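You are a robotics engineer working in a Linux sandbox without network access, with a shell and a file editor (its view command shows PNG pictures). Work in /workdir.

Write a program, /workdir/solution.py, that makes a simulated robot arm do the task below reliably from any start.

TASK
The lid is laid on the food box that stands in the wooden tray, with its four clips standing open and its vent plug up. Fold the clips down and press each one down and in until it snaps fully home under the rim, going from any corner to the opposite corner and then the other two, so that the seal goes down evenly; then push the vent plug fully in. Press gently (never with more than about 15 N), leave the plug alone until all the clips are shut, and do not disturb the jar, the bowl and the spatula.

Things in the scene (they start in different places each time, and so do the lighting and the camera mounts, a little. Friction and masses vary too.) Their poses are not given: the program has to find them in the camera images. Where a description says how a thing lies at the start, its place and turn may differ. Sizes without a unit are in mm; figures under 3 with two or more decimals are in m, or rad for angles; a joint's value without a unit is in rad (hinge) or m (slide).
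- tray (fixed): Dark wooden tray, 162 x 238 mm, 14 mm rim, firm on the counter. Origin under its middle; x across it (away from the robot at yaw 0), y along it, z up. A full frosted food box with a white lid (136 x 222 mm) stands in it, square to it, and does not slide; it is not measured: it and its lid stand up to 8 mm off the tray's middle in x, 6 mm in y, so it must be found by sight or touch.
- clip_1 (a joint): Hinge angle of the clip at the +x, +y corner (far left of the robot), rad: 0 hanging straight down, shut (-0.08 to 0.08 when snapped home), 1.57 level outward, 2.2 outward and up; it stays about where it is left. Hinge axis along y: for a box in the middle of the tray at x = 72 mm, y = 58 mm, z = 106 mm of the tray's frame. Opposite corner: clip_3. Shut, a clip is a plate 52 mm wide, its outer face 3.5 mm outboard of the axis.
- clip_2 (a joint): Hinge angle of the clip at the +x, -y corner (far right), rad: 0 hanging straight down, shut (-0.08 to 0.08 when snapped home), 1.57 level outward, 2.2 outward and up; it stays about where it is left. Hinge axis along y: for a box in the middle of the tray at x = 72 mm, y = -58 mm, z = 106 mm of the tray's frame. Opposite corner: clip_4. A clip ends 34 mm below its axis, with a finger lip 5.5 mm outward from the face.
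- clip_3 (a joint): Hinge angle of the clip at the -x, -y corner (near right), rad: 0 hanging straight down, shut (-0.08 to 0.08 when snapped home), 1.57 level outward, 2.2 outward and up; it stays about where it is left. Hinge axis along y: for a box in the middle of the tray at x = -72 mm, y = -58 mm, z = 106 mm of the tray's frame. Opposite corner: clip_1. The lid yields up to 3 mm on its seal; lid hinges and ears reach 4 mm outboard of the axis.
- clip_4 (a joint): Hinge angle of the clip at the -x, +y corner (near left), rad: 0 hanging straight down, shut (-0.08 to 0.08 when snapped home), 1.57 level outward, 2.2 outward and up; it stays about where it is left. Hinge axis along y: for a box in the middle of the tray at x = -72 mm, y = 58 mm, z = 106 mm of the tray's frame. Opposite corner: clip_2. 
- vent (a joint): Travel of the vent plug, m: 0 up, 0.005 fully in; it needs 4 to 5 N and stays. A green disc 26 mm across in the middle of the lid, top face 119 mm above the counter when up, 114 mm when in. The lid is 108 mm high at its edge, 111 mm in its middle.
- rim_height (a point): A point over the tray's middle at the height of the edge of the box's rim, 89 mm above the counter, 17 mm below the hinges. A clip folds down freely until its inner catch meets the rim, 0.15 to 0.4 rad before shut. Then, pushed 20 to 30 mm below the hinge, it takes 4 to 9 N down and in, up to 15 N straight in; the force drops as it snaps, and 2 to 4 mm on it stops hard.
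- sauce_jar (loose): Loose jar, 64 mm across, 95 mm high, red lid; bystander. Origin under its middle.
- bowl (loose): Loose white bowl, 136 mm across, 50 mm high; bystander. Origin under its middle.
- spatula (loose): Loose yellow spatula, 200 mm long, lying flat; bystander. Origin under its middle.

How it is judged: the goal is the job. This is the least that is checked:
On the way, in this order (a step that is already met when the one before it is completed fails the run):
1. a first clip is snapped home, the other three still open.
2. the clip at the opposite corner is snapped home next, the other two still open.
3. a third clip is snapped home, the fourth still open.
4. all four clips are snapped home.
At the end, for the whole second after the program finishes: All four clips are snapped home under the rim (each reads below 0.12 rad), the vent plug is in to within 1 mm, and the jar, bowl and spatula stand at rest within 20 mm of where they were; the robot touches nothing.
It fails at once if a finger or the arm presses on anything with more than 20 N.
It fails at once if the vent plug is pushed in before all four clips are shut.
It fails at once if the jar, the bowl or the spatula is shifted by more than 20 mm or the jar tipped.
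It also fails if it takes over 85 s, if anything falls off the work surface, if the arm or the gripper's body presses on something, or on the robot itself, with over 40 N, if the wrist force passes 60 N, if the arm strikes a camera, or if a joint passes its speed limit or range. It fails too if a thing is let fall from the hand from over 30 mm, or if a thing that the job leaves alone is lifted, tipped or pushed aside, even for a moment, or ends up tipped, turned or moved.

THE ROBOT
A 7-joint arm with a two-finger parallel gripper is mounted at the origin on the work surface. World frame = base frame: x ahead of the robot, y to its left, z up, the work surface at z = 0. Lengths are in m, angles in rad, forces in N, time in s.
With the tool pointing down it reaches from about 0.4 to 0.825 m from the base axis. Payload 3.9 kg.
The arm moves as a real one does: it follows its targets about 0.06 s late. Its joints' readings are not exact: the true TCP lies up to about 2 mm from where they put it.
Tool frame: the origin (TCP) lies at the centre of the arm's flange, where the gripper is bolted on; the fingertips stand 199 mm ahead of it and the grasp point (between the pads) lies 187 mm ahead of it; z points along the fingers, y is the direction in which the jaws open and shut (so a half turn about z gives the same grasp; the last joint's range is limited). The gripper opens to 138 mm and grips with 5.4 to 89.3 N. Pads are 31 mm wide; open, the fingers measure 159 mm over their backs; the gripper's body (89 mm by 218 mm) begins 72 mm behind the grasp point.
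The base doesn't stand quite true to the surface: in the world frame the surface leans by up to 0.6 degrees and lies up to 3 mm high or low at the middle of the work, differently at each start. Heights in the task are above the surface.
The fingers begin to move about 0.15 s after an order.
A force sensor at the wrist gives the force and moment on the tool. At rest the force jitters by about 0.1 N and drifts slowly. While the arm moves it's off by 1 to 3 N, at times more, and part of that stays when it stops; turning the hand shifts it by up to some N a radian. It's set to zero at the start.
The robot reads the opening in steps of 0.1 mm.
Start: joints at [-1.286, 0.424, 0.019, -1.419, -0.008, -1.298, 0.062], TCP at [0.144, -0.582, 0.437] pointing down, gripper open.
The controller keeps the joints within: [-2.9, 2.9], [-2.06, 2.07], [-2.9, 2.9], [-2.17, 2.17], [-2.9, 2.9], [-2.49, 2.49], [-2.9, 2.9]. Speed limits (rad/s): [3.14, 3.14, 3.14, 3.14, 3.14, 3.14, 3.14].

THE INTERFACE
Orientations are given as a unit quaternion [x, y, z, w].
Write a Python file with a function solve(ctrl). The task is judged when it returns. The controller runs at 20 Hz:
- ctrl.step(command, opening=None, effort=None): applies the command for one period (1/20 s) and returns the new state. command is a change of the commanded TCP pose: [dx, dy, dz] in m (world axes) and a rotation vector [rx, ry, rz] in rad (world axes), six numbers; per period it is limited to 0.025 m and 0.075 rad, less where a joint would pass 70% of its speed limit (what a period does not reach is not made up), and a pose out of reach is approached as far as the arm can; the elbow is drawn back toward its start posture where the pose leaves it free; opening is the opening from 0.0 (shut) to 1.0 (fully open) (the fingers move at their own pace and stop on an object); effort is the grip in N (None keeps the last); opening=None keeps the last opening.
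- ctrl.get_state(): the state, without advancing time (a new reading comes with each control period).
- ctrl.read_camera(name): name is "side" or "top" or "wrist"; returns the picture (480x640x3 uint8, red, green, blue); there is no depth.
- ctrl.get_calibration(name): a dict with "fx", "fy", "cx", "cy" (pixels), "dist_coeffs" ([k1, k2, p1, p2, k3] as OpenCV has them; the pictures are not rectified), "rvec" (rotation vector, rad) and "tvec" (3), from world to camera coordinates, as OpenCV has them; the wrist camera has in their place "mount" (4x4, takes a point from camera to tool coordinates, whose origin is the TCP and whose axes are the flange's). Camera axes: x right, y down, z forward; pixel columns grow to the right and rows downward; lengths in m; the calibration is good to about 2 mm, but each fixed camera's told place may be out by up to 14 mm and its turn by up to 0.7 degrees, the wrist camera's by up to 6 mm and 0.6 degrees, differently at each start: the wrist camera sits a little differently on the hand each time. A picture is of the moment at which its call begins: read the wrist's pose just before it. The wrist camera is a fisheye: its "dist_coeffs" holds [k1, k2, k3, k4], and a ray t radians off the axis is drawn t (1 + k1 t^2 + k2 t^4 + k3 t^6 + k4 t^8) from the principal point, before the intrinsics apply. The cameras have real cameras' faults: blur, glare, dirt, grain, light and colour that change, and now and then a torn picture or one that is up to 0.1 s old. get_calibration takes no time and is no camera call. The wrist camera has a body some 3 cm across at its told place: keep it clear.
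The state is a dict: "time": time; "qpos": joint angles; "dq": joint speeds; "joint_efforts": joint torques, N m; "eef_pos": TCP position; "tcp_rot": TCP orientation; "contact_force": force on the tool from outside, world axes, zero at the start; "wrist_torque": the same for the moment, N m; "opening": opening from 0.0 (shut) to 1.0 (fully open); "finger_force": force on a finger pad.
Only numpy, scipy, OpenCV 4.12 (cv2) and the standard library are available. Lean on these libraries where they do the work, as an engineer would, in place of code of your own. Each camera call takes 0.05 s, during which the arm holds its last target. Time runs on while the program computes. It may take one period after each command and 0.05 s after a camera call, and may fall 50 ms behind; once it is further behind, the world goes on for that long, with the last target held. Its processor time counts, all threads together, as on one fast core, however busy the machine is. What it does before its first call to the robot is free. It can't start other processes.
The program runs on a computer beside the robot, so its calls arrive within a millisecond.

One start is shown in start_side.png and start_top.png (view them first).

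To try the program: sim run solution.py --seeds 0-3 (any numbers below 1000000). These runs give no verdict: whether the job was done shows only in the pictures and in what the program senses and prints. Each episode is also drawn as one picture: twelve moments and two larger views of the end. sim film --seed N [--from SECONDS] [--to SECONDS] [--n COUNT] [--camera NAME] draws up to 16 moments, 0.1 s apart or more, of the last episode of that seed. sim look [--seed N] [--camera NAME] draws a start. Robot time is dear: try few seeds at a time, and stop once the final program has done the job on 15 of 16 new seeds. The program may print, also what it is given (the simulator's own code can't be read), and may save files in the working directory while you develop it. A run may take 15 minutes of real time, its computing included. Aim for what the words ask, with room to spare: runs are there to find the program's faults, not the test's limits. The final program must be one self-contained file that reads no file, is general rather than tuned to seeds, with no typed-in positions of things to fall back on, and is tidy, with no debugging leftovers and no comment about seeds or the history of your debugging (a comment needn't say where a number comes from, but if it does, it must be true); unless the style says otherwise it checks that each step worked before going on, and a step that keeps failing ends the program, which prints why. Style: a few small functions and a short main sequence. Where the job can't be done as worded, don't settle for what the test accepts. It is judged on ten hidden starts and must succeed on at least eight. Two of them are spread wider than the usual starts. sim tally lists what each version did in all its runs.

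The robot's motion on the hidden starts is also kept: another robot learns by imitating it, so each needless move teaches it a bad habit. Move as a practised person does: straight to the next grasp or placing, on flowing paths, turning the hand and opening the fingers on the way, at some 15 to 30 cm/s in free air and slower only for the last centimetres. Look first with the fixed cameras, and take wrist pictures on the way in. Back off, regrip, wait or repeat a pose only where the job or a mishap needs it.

View /workdir/start_side.png

View /workdir/start_top.png

```bash
cd /workdir; ls -la; sim --help; sim run --help; sim look --help; sim film --help; nproc; python3 -c "import cv2,scipy;print(cv2.__version__,scipy.__version__)"
```

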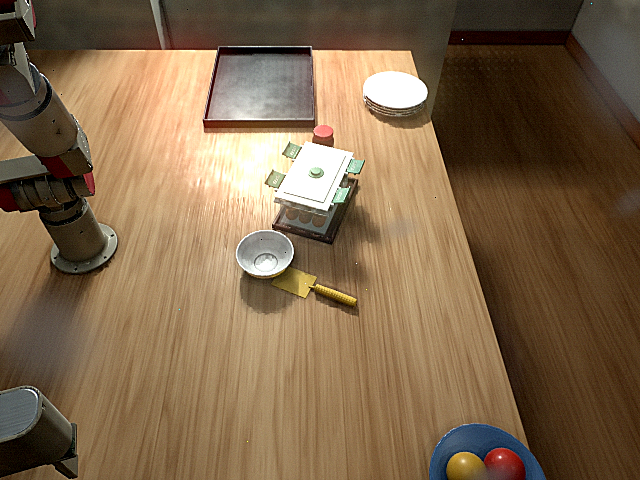

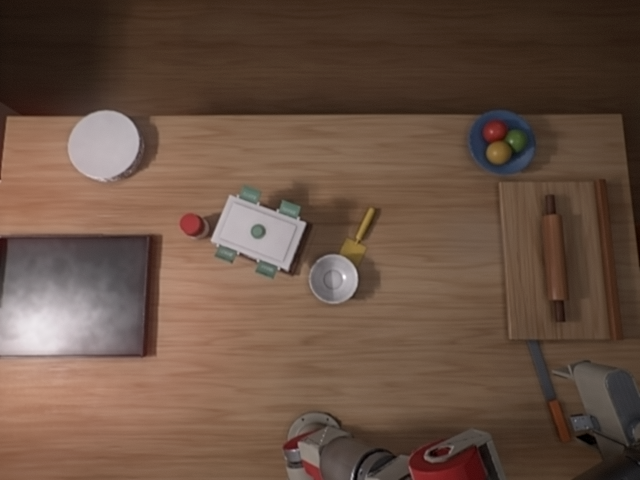

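```text
total 880
drwxr-xr-x  3 agent agent   4096 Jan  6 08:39 .
drwxr-xr-x 23 root  root    4096 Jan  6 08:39 ..
drwxr-xr-x  2 agent agent   4096 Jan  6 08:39 pics
-rw-r--r--  1 agent agent 552644 Jan  1  1970 start_side.png
-rw-r--r--  1 agent agent 332970 Jan  1  1970 start_top.png
usage: sim [-h] {run,look,film,tally} ...

positional arguments:
  {run,look,film,tally}

options:
  -h, --help            show this help message and exit
usage: sim run [-h] [--seeds SEEDS] [--film] program

positional arguments:
  program

options:
  -h, --help     show this help message and exit
  --seeds SEEDS
  --film
usage: sim look [-h] [--seed SEED] [--camera CAMERA]

options:
  -h, --help       show this help message and exit
  --seed SEED
  --camera CAMERA
usage: sim film [-h] [--seed SEED] [--from START] [--to STOP] [--n N]
                [--camera CAMERA]

options:
  -h, --help       show this help message and exit
  --seed SEED
  --from START
  --to STOP
  --n N
  --camera CAMERA
4
4.12.0 1.16.1
```

```bash
cd /workdir; mkdir -p d; cat > grab.py <<'E'
import numpy as np, cv2, pickle, time
def solve(ctrl):
    s=ctrl.get_state()
    o={'state':s}
    for n in ('top','side','wrist'):
        o[n]=ctrl.read_camera(n); o[n+'_cal']=ctrl.get_calibration(n)
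    print(s); print({k:v for k,v in o.items() if k.endswith('cal')})
    pickle.dump(o,open('d/g%d.pkl'%(time.time()*1000),'wb'))
E
time sim run grab.py --seeds 0-7 | cut -c1-2500 | head -30; ls d pics
```

```text
seed 0: ran (1.45 s)
  peaks (forces smoothed over 0.04 s; joint_speed as a share of its limit): {'wrist_N': 2.79, 'joint_speed': 0.02}
  printed:
    {'time': 0.0, 'qpos': array([-1.28304678,  0.43340194,  0.02616367, -1.42759594, -0.00338338,
           -1.2948995 ,  0.06089106]), 'dq': array([-0.00209618, -0.03750073, -0.00740081,  0.02969227, -0.00993892,
            0.01739623,  0.00169347]), 'joint_efforts': array([-6.50442986e-02, -2.80886153e+01, -1.08277245e+00,  1.21276815e+01,
           -9.30502359e-01, -1.22841358e-01,  5.74666246e-03]), 'eef_pos': array([ 0.14998121, -0.58144189,  0.42817564]), 'tcp_rot': array([ 0.79022097, -0.61276885, -0.00366822, -0.00719027]), 'contact_force': array([0., 0., 0.]), 'wrist_torque': array([-0.00264676, -0.00171202, -0.00398115]), 'finger_force': 0.0, 'opening': 1.0002762029364733}
    {'top_cal': {'fx': 423.28, 'fy': 423.28, 'cx': 319.5, 'cy': 239.5, 'dist_coeffs': array([-0.05,  0.06,  0.  ,  0.  ,  0.  ]), 'rvec': array([ 2.11685234, -2.14533784,  0.1780609 ]), 'tvec': array([-0.00253238,  0.56652509,  1.14341386])}, 'side_cal': {'fx': 489.59, 'fy': 489.59, 'cx': 316.41, 'cy': 217.19, 'dist_coeffs': array([0., 0., 0., 0., 0.]), 'rvec': array([ 2.40571683e+00,  3.16781707e-04, -9.24460190e-04]), 'tvec': array([-0.55086622,  0.05698041,  1.20903267])}, 'wrist_cal': {'fx': 247.508, 'fy': 247.56799999999998, 'cx': 319.156, 'cy': 237.292, 'dist_coeffs': array([-0.02238,  0.00092, -0.00021, -0.00045]), 'mount': array([[-2.53555072e-05, -9.62588000e-01, -2.70969264e-01,
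             7.98089209e-02],
           [ 9.99999997e-01, -2.93850217e-06, -8.31346694e-05,
            -4.99583126e-03],
           [ 7.92281913e-05, -2.70969265e-01,  9.62587997e-01,
             2.04558912e-02],
           [ 0.00000000e+00,  0.00000000e+00,  0.00000000e+00,
             1.00000000e+00]])}}
seed 1: ran (1.45 s)
  peaks (forces smoothed over 0.04 s; joint_speed as a share of its limit): {'wrist_N': 0.17, 'joint_speed': 0.0}
  printed:
    {'time': 0.0, 'qpos': array([-1.29121256,  0.42437385,  0.02598208, -1.42797662, -0.00527671,
           -1.29523194,  0.06541962]), 'dq': array([-0.00464387, -0.00117136,  0.00034983,  0.00202008, -0.00137128,
            0.00142656,  0.00123044]), 'joint_efforts': array([-2.84446287e-01, -4.21940409e+01, -7.71194784e-01,  1.21470945e+01,
           -8.81766369e-01, -1.68242753e-01,  1.69226137e-02]), 'eef_pos': array([ 0.14436631, -0.58090744,  0.43351745]), 'tcp_rot': array([ 0.78645596, -0.61763302, -0.00082438, -0.00397464]), 'contact_force': array([0., 0., 0.]), 'wrist_torque': array([ 0.00392863, -0.00898854,  0.00265935]), 'finger_force': 0.0, 'opening': 1.0002762029364733}
    {'top_cal': {'fx': 423.28, 'fy': 423.28, 'cx': 319.5, 'cy': 239.5, 'dist_coeffs': array([-0.05,  0.06,  0.  ,  0.  ,  0.  ]), 'rvec': array([ 2.1069248 , -2.15042529,  0.17486527]), 'tvec': array([0.02623611, 0.55249312, 1.15907811])}, 'side_cal': {'fx': 489.59, 'fy': 489.59, 'cx': 316.41, 'cy': 217.19, 'dist_coeffs': array([0., 0., 0., 0., 0.]), 'rvec': array([ 2.42676684, -0.04892433, -0.02367202]), 'tvec': array([-0.55169195,  0.07997719,  1.21212637])}, 'wrist_cal': {'fx': 247.508, 'fy': 247.56799999999998, 'cx': 319.156, 'cy': 237.292, 'dist_coeffs': array([-0.02238,  0.00092, -0.00021, -0.00045]), 'mount': array([[-2.53555072e-05, -9.62588000e-01, -2.70969264e-01,
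             7.98092278e-02],
           [ 9.99999997e-01, -2.93850217e-06, -8.31346694e-05,
            -4.99876923e-03],
           [ 7.92281913e-05, -2.70969265e-01,  9.62587997e-01,
             2.04557202e-02],
           [ 0.00000000e+00,  0.00000000e+00,  0.00000000e+00,
             1.00000000e+00]])}}
d:
g1799224882523.pkl
g1799224882848.pkl
g1799224882883.pkl
g1799224882988.pkl
g1799224891072.pkl
g1799224891990.pkl
g1799224892835.pkl
g1799224893320.pkl

pics:

real	0m21.642s
user	0m0.046s
sys	0m0.034s
```

```bash
cd /workdir; cat > m.py <<'E'
import pickle,glob,cv2,numpy as np
T=[];S=[]
for f in sorted(glob.glob('d/g*.pkl')):
    o=pickle.load(open(f,'rb')); print(f,o['state']['eef_pos'])
    T.append(cv2.resize(o['top'][130:350,170:450],None,fx=1.7,fy=1.7,interpolation=cv2.INTER_CUBIC));S.append(cv2.resize(o['side'][100:320,180:460],None,fx=1.7,fy=1.7,interpolation=cv2.INTER_CUBIC))
for n,L in (('T',T),('S',S)):
    cv2.imwrite(n+'.png',np.vstack([np.hstack(L[:4]),np.hstack(L[4:8])])[...,::-1])
cv2.imwrite('W.png',o['wrist'][...,::-1])
E
python3 m.py
```

View /workdir/T.png

View /workdir/S.png

View /workdir/W.png

```text
d/g1799224882523.pkl [ 0.14943082 -0.57980434  0.43350568]
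d/g1799224882848.pkl [ 0.15007781 -0.57891439  0.43343254]
d/g1799224882883.pkl [ 0.14998121 -0.58144189  0.42817564]
d/g1799224882988.pkl [ 0.14436631 -0.58090744  0.43351745]
d/g1799224891072.pkl [ 0.1449674  -0.58277101  0.42824859]
d/g1799224891990.pkl [ 0.15059302 -0.5811907   0.42822004]
d/g1799224892835.pkl [ 0.14459319 -0.580801    0.43344595]
d/g1799224893320.pkl [ 0.15089856 -0.58110912  0.42815447]
```

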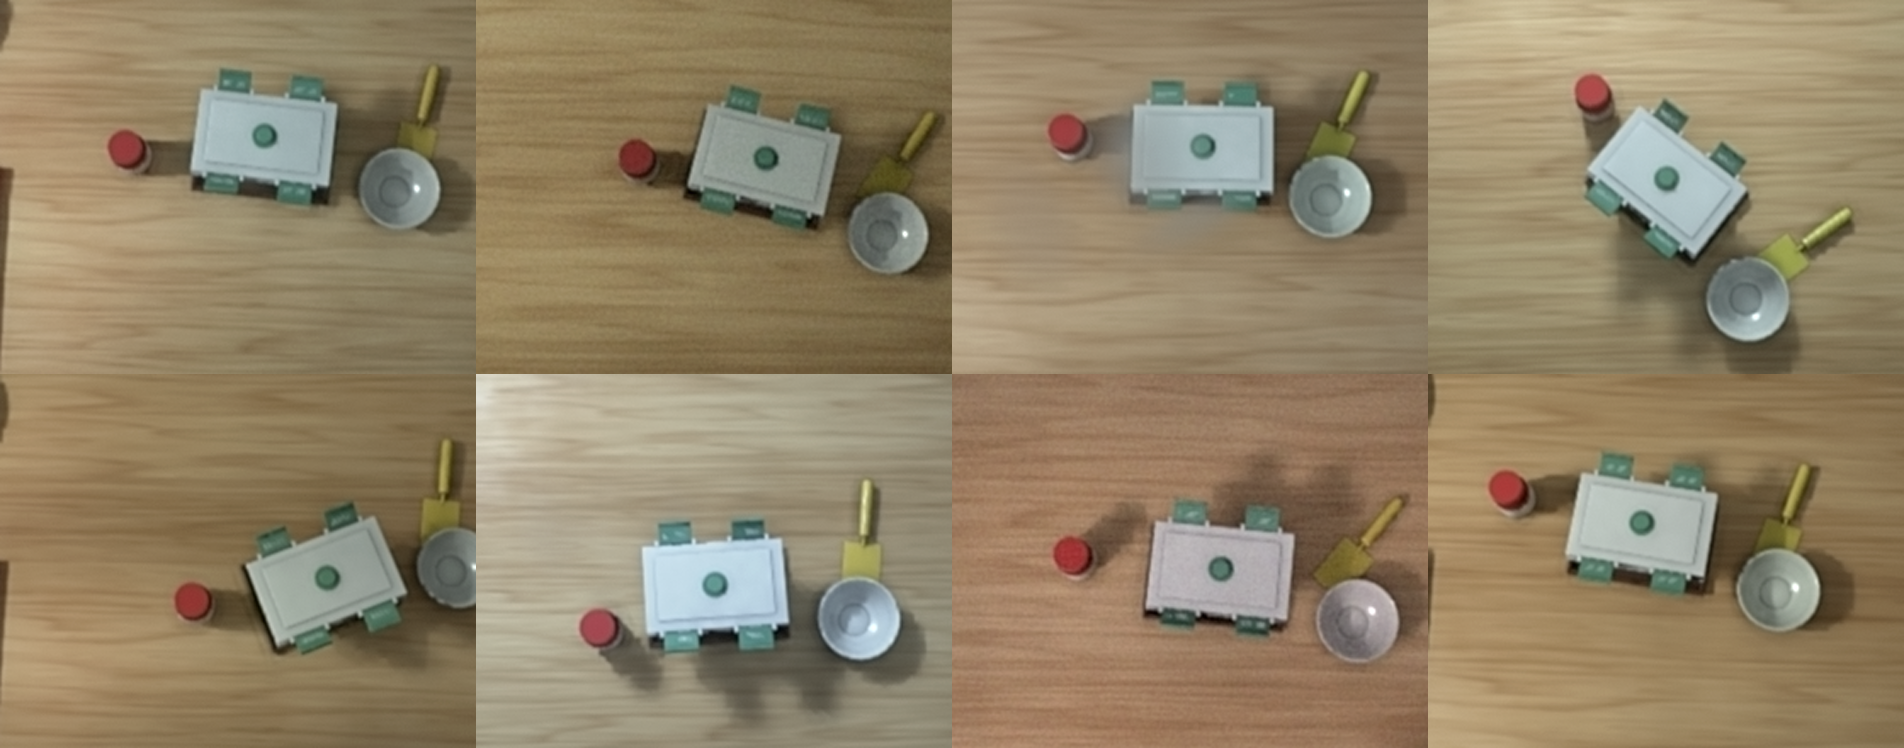

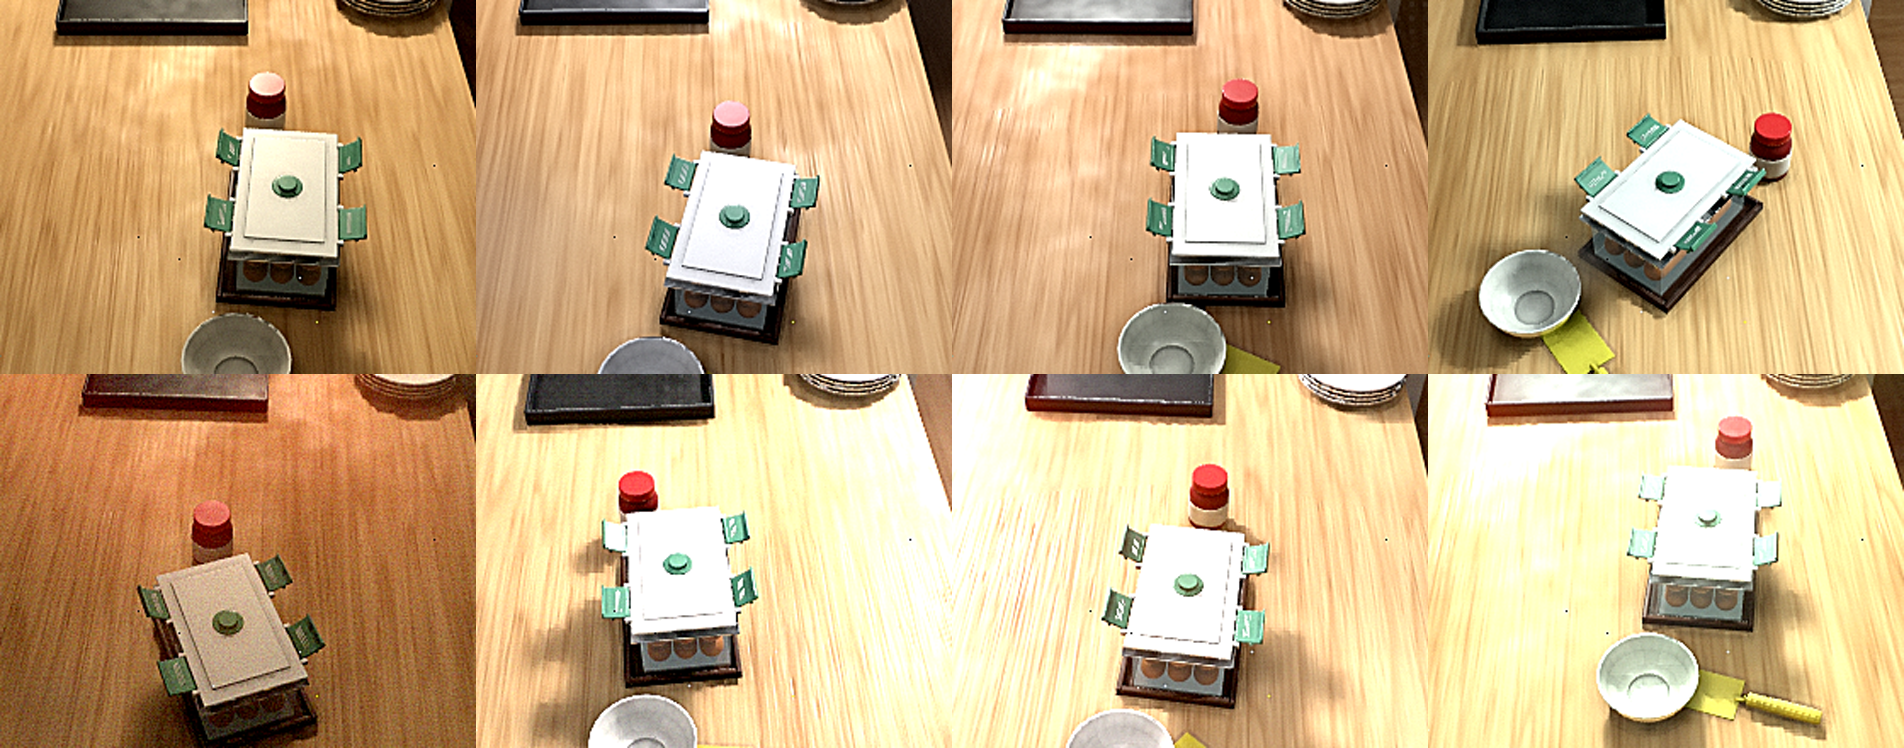

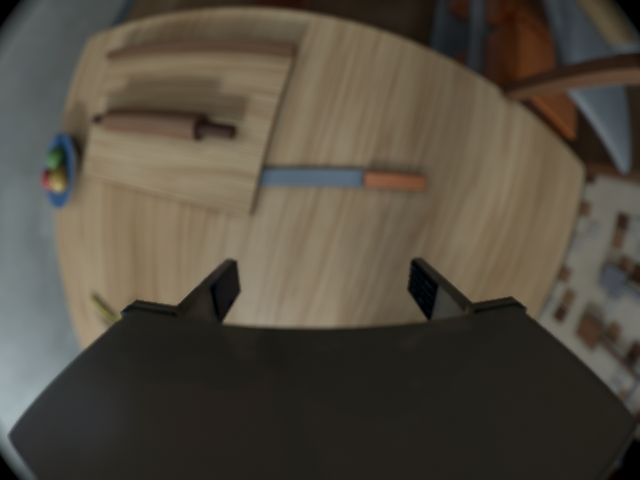

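```bash
cd /workdir; cat > m.py <<'E'
import pickle,glob,cv2,numpy as np
L=[]
for f in sorted(glob.glob('d/g*.pkl')):
    o=pickle.load(open(f,'rb')); L.append((255*(o['wrist'][200:400]/255.)**.6).astype(np.uint8))
cv2.imwrite('W.png',np.hstack([np.vstack(L[:4]),np.vstack(L[4:8])])[...,::-1])
E
python3 m.py
cat > ex1.py <<'E'
import numpy as np, cv2, pickle, time
from scipy.spatial.transform import Rotation as R
def coarse(img,cal):
    f=cv2.GaussianBlur(img,(0,0),1).astype(float)
    g=((f[...,1]-f[...,0])/(f[...,1]+f[...,0]+10)>0.07)&(f[...,1]>f[...,2])
    n,l,st,c=cv2.connectedComponentsWithStats(g.astype(np.uint8))
    K=np.array([[cal['fx'],0,cal['cx']],[0,cal['fy'],cal['cy']],[0,0,1]])
    c=c[1:][st[1:,4]>30]
    u=cv2.undistortPoints(c[:,None],K,cal['dist_coeffs'])[:,0]
    Rc=R.from_rotvec(cal['rvec']).as_matrix(); o=-Rc.T@cal['tvec']
    d=np.c_[u,np.ones(len(u))]@Rc
    P=(o+d*((0.115-o[2])/d[:,2])[:,None])[:,:2]
    P=P[np.abs(P[:,1])<0.35]
    i=np.argmin(np.linalg.norm(P-P.mean(0),axis=1)); Q=np.delete(P,i,0)-P[i]
    w,v=np.linalg.eigh(Q.T@Q); a=v[:,1]*np.sign(v[0,1])
    return P[i],np.arctan2(a[1],a[0])
def solve(ctrl):
    s=ctrl.get_state(); log=[]
    top=ctrl.read_camera('top');cal=ctrl.get_calibration('top')
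    c,yaw=coarse(top,cal); print(c,yaw)
    cur=[s['eef_pos'].copy(),R.from_quat(s['tcp_rot'])]
    B=R.from_euler('z',yaw)
    def snap(names=('wrist',)):
        s=ctrl.get_state(); log.append(dict(s=s,**{n:ctrl.read_camera(n) for n in names}))
    def go(tip,tilt,T,op=0,every=0):
        r=B*R.from_euler('y',tilt)*R.from_euler('x',np.pi)
        p=np.r_[c,0]+B.apply(tip)-r.apply([0,0,.199])
        p0,r0=cur; dv=(r*r0.inv()).as_rotvec(); n=int(T*20); a0=0
        for k in range(1,n+1):
            u=k/n;a=u*u*(3-2*u)
            ctrl.step(np.r_[(p-p0)*(a-a0),dv*(a-a0)],op);a0=a
        cur[:]=p,r
        for k in range(6): s=ctrl.step(np.zeros(6),op)
        print(np.round(s['eef_pos']-p,4),np.round(s['qpos'],2),np.round(s['contact_force'],2))
    snap()
    go([-.05,-.15,.22],0,3,1);snap(('wrist','side'))
    go([0,0,.2],0,1.5,0);snap(('wrist','side'))
    go([-.09,-.058,.16],-.3,1.5);snap(('wrist','side'))
    go([.09,.058,.16],.3,2);snap(('wrist','side','top'))
    pickle.dump(dict(log=log,c=c,yaw=yaw,top=top,cal={n:ctrl.get_calibration(n) for n in('top','side','wrist')}),open('d/e1.pkl','wb'))
E
sim run ex1.py --seeds 0; ls pics
python3 -c "
import pickle,cv2,numpy as np
o=pickle.load(open('d/e1.pkl','rb'))['log']
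cv2.imwrite('A.png',np.vstack([np.hstack([l[n] for l in o[2:]]) for n in ('wrist','side')])[...,::-1])"
```

View /workdir/W.png

View /workdir/A.png

```text
seed 0: ran (11.05 s)
  peaks (forces smoothed over 0.04 s; joint_speed as a share of its limit): {'wrist_N': 2.79, 'joint_speed': 0.3}
  printed:
    [ 0.61951327 -0.00449257] -0.002507115653498395
    [-0.0073 -0.0037  0.009 ] [-0.41  0.37  0.27 -1.53 -0.11 -1.25 -0.11] [-1.34 -0.81 -1.2 ]
    [-0.006  -0.0015  0.0091] [-0.08  0.44  0.18 -1.46 -0.09 -1.23  0.13] [-1.04 -0.69 -1.41]
    [-0.0057 -0.0016  0.0093] [-0.07  0.18  0.   -1.99  0.02 -0.65 -0.07] [-1.08 -0.45 -1.59]
    [-0.0056 -0.0013  0.0088] [ 0.04  0.9   0.18 -0.78 -0.1  -1.75  0.18] [-0.96 -0.68 -0.7 ]
seed 0 drawn, picture: /workdir/pics/film_9_0.png
1 run
film_9_0.png
```

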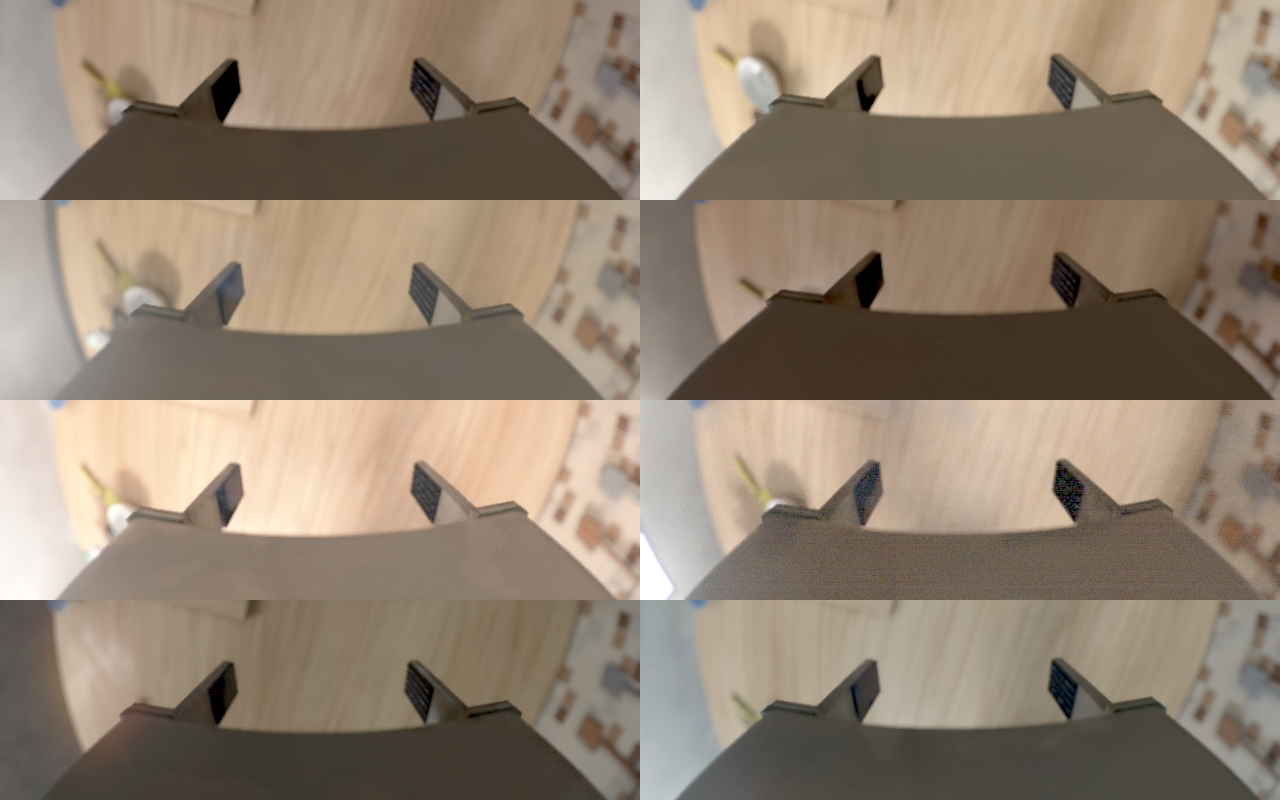

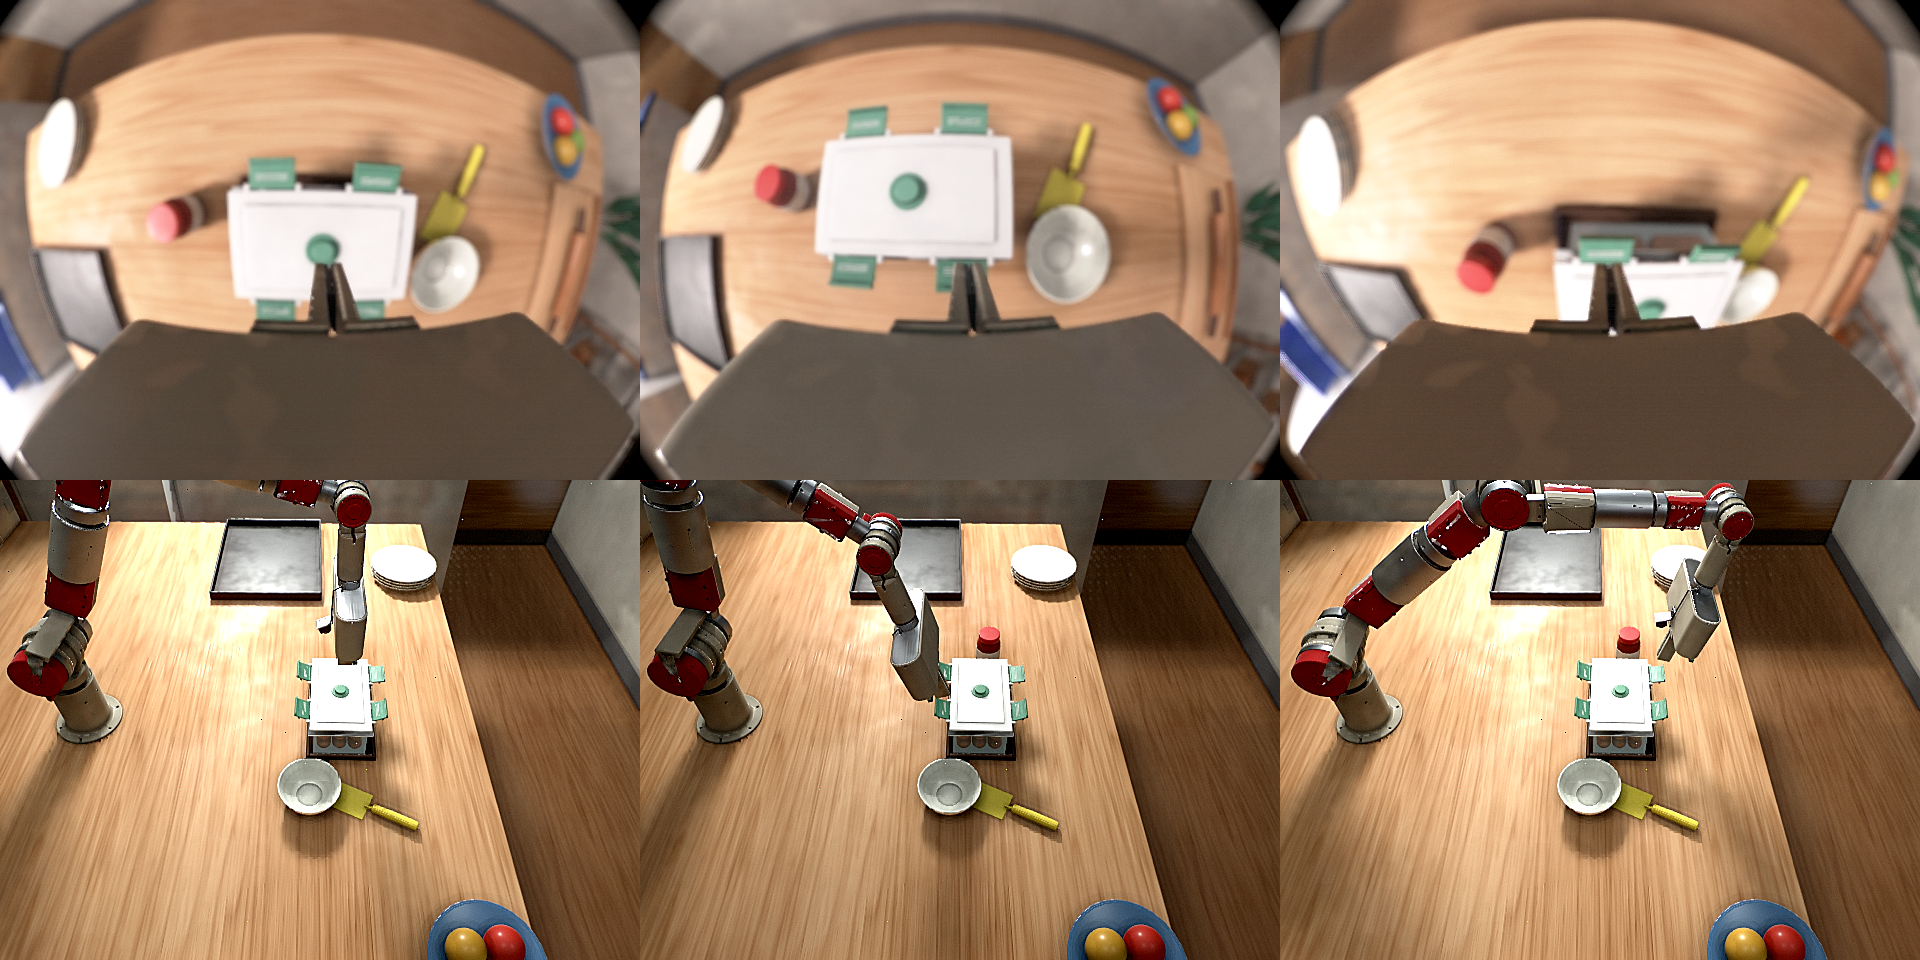

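```bash
cd /workdir; cat > m.py <<'E'
import pickle,glob,cv2,numpy as np
from scipy.spatial.transform import Rotation as R
np.set_printoptions(precision=4,suppress=True)
from ex1 import coarse
for f in sorted(glob.glob('d/g*.pkl')):
    o=pickle.load(open(f,'rb')); print(coarse(o['top'],o['top_cal']))
e=pickle.load(open('d/e1.pkl','rb')); cal=e['cal']['wrist']
K=np.array([[cal['fx'],0,cal['cx']],[0,cal['fy'],cal['cy']],[0,0,1]]); Mi=np.linalg.inv(cal['mount'])
def proj(P):
    P=np.asarray(P,float)@Mi[:3,:3].T+Mi[:3,3]
    return cv2.fisheye.projectPoints(P[None],np.zeros(3),np.zeros(3),K,cal['dist_coeffs'])[0][0]
def draw(im,h):
    im=cv2.resize((255*(im[240:350,160:480]/255.)**.7).astype(np.uint8),None,fx=5,fy=5,interpolation=cv2.INTER_CUBIC)
    for sy in(-1,1):
      for x in(-.0155,.0155):
        for y in (h,h+.0105):
          for z in (.199,.187,.175,.15,.125):
            u=(proj([[x,sy*y,z]])[0]-[160,240]+.5)*5
            cv2.circle(im,tuple(u.astype(int)),2,(0,255,0),-1)
    return im
cv2.imwrite('A.png',np.vstack([draw(e['log'][0]['wrist'],.069),draw(e['log'][2]['wrist'],0),cv2.resize(e['log'][4]['side'][60:210,330:490],None,fx=10,fy=10,interpolation=cv2.INTER_CUBIC)[700:1300]])[...,::-1])
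for l in e['log']: print(l['s']['qpos'],l['s']['eef_pos'],l['s']['tcp_rot'])
E
python3 m.py
```

View /workdir/A.png

View /workdir/pics/film_9_0.png

```text
(array([ 0.6143, -0.0019]), np.float64(-0.09289981179304758))
(array([ 0.6073, -0.0618]), np.float64(-0.2322090476736916))
(array([ 0.6195, -0.0045]), np.float64(-0.002507115653498395))
(array([0.556 , 0.0404]), np.float64(-0.6932528247706102))
(array([ 0.5186, -0.1022]), np.float64(0.3893520076517139))
(array([0.5031, 0.0194]), np.float64(0.06930295749389415))
(array([ 0.541 , -0.0352]), np.float64(-0.10927485913836349))
(array([0.6044, 0.0806]), np.float64(-0.13248635683989415))
[-1.2831  0.4336  0.0262 -1.4276 -0.0034 -1.2936  0.0609] [ 0.15   -0.5817  0.4281] [ 0.7902 -0.6128 -0.0032 -0.0069]
[-0.4059  0.3665  0.2657 -1.5311 -0.1079 -1.2457 -0.1076] [ 0.5619 -0.158   0.428 ] [ 0.9999 -0.0081  0.0052  0.0048]
[-0.0774  0.4436  0.1832 -1.4629 -0.0928 -1.2306  0.1308] [ 0.6135 -0.006   0.4081] [ 1.     -0.0062  0.0065  0.004 ]
[-0.0715  0.1796  0.0012 -1.9947  0.0224 -0.6529 -0.0724] [ 0.4648 -0.0637  0.3594] [ 0.9876 -0.0068  0.1567  0.003 ]
[ 0.0429  0.8979  0.1757 -0.7799 -0.0969 -1.7529  0.1796] [0.7629 0.0519 0.3589] [ 0.99   -0.0055 -0.1412  0.004 ]
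```

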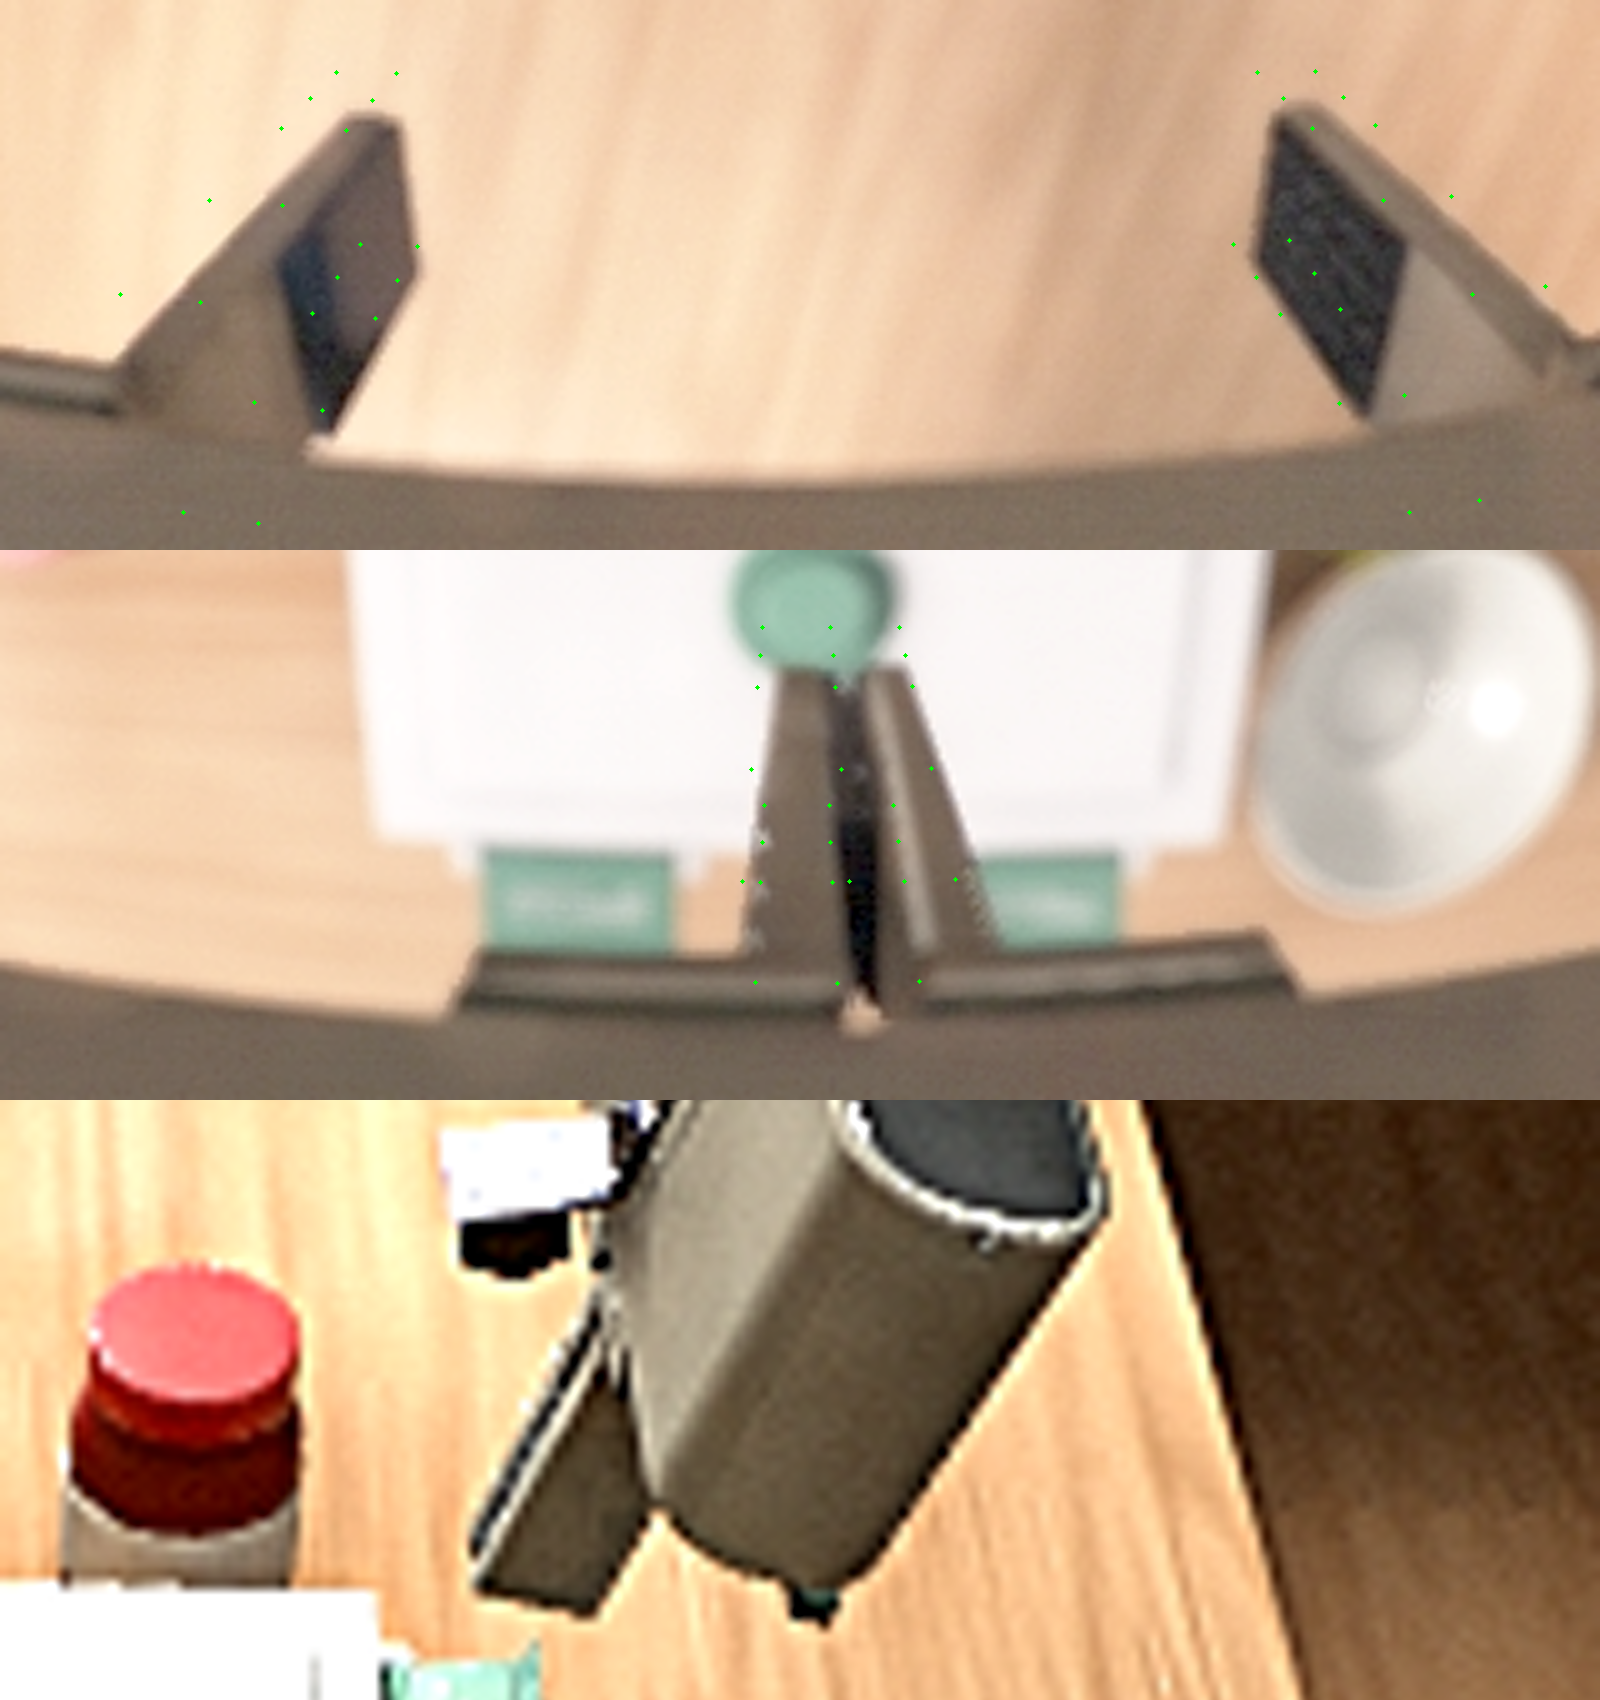

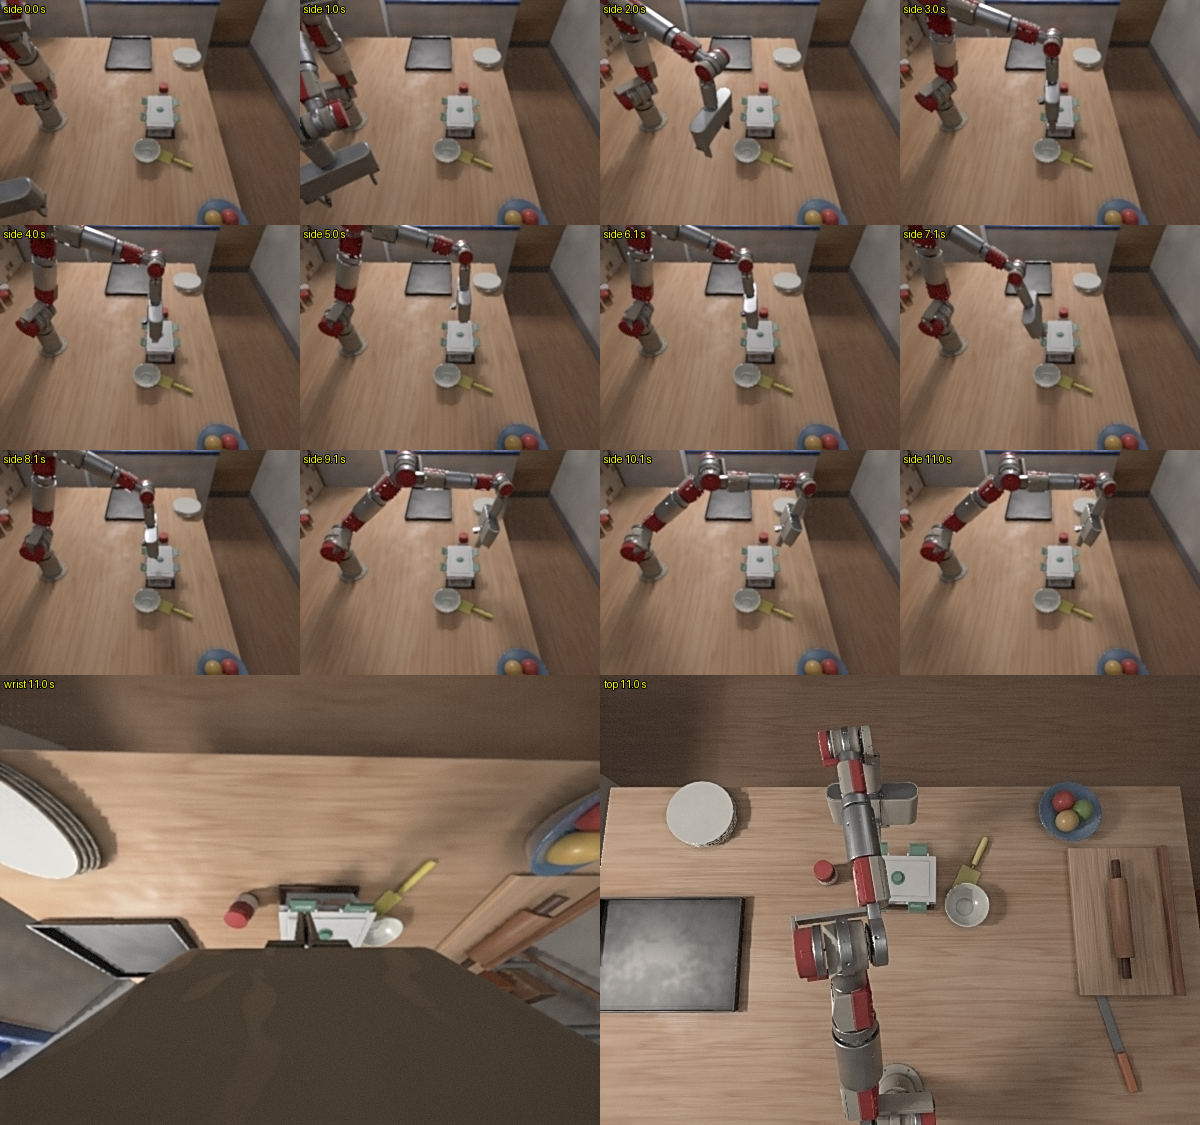

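```bash
cd /workdir; cat > kin.py <<'E'
import pickle,glob,numpy as np
from scipy.spatial.transform import Rotation as R
from scipy.optimize import least_squares
np.set_printoptions(precision=4,suppress=True,linewidth=150)
S=[l['s'] for l in pickle.load(open('d/e1.pkl','rb'))['log']]
def fk(q,p):
    r=R.from_euler('z',q[0]); x=r.apply([p[4],0,p[0]])
    r=r*R.from_euler('y',q[1])*R.from_euler('z',q[2]); x=x+r.apply([p[5],0,p[1]])
    r=r*R.from_euler('y',-q[3])*R.from_euler('z',q[4]); x=x+r.apply([p[6],0,p[2]])
    r=r*R.from_euler('y',-q[5])*R.from_euler('z',q[6]); return x+r.apply([0,0,p[3]]),r
for n in(4,7):
  f=lambda p:np.concatenate([fk(s['qpos'],np.r_[p,0,0,0])[0]-s['eef_pos'] for s in S])
  r=least_squares(f,[.3,.4,.4,.2,0,0,0][:n]);print(r.x,r.fun)
E
python3 kin.py
```

```text
[0.2073 0.5532 0.391  0.1715] [ 0.0325  0.0051 -0.0021 -0.009   0.0312  0.0036 -0.0069  0.0288  0.0013  0.0079  0.0327  0.0072  0.0051  0.0301 -0.0099]
[-0.4935  0.2412  0.1182 -0.4728  0.2729  0.0376 -0.288 ] [ 0.0235 -0.0033 -0.0036 -0.0017 -0.0064  0.0009 -0.0077  0.0114  0.0077  0.0004  0.0175 -0.0027 -0.001  -0.0089 -0.0023]
```

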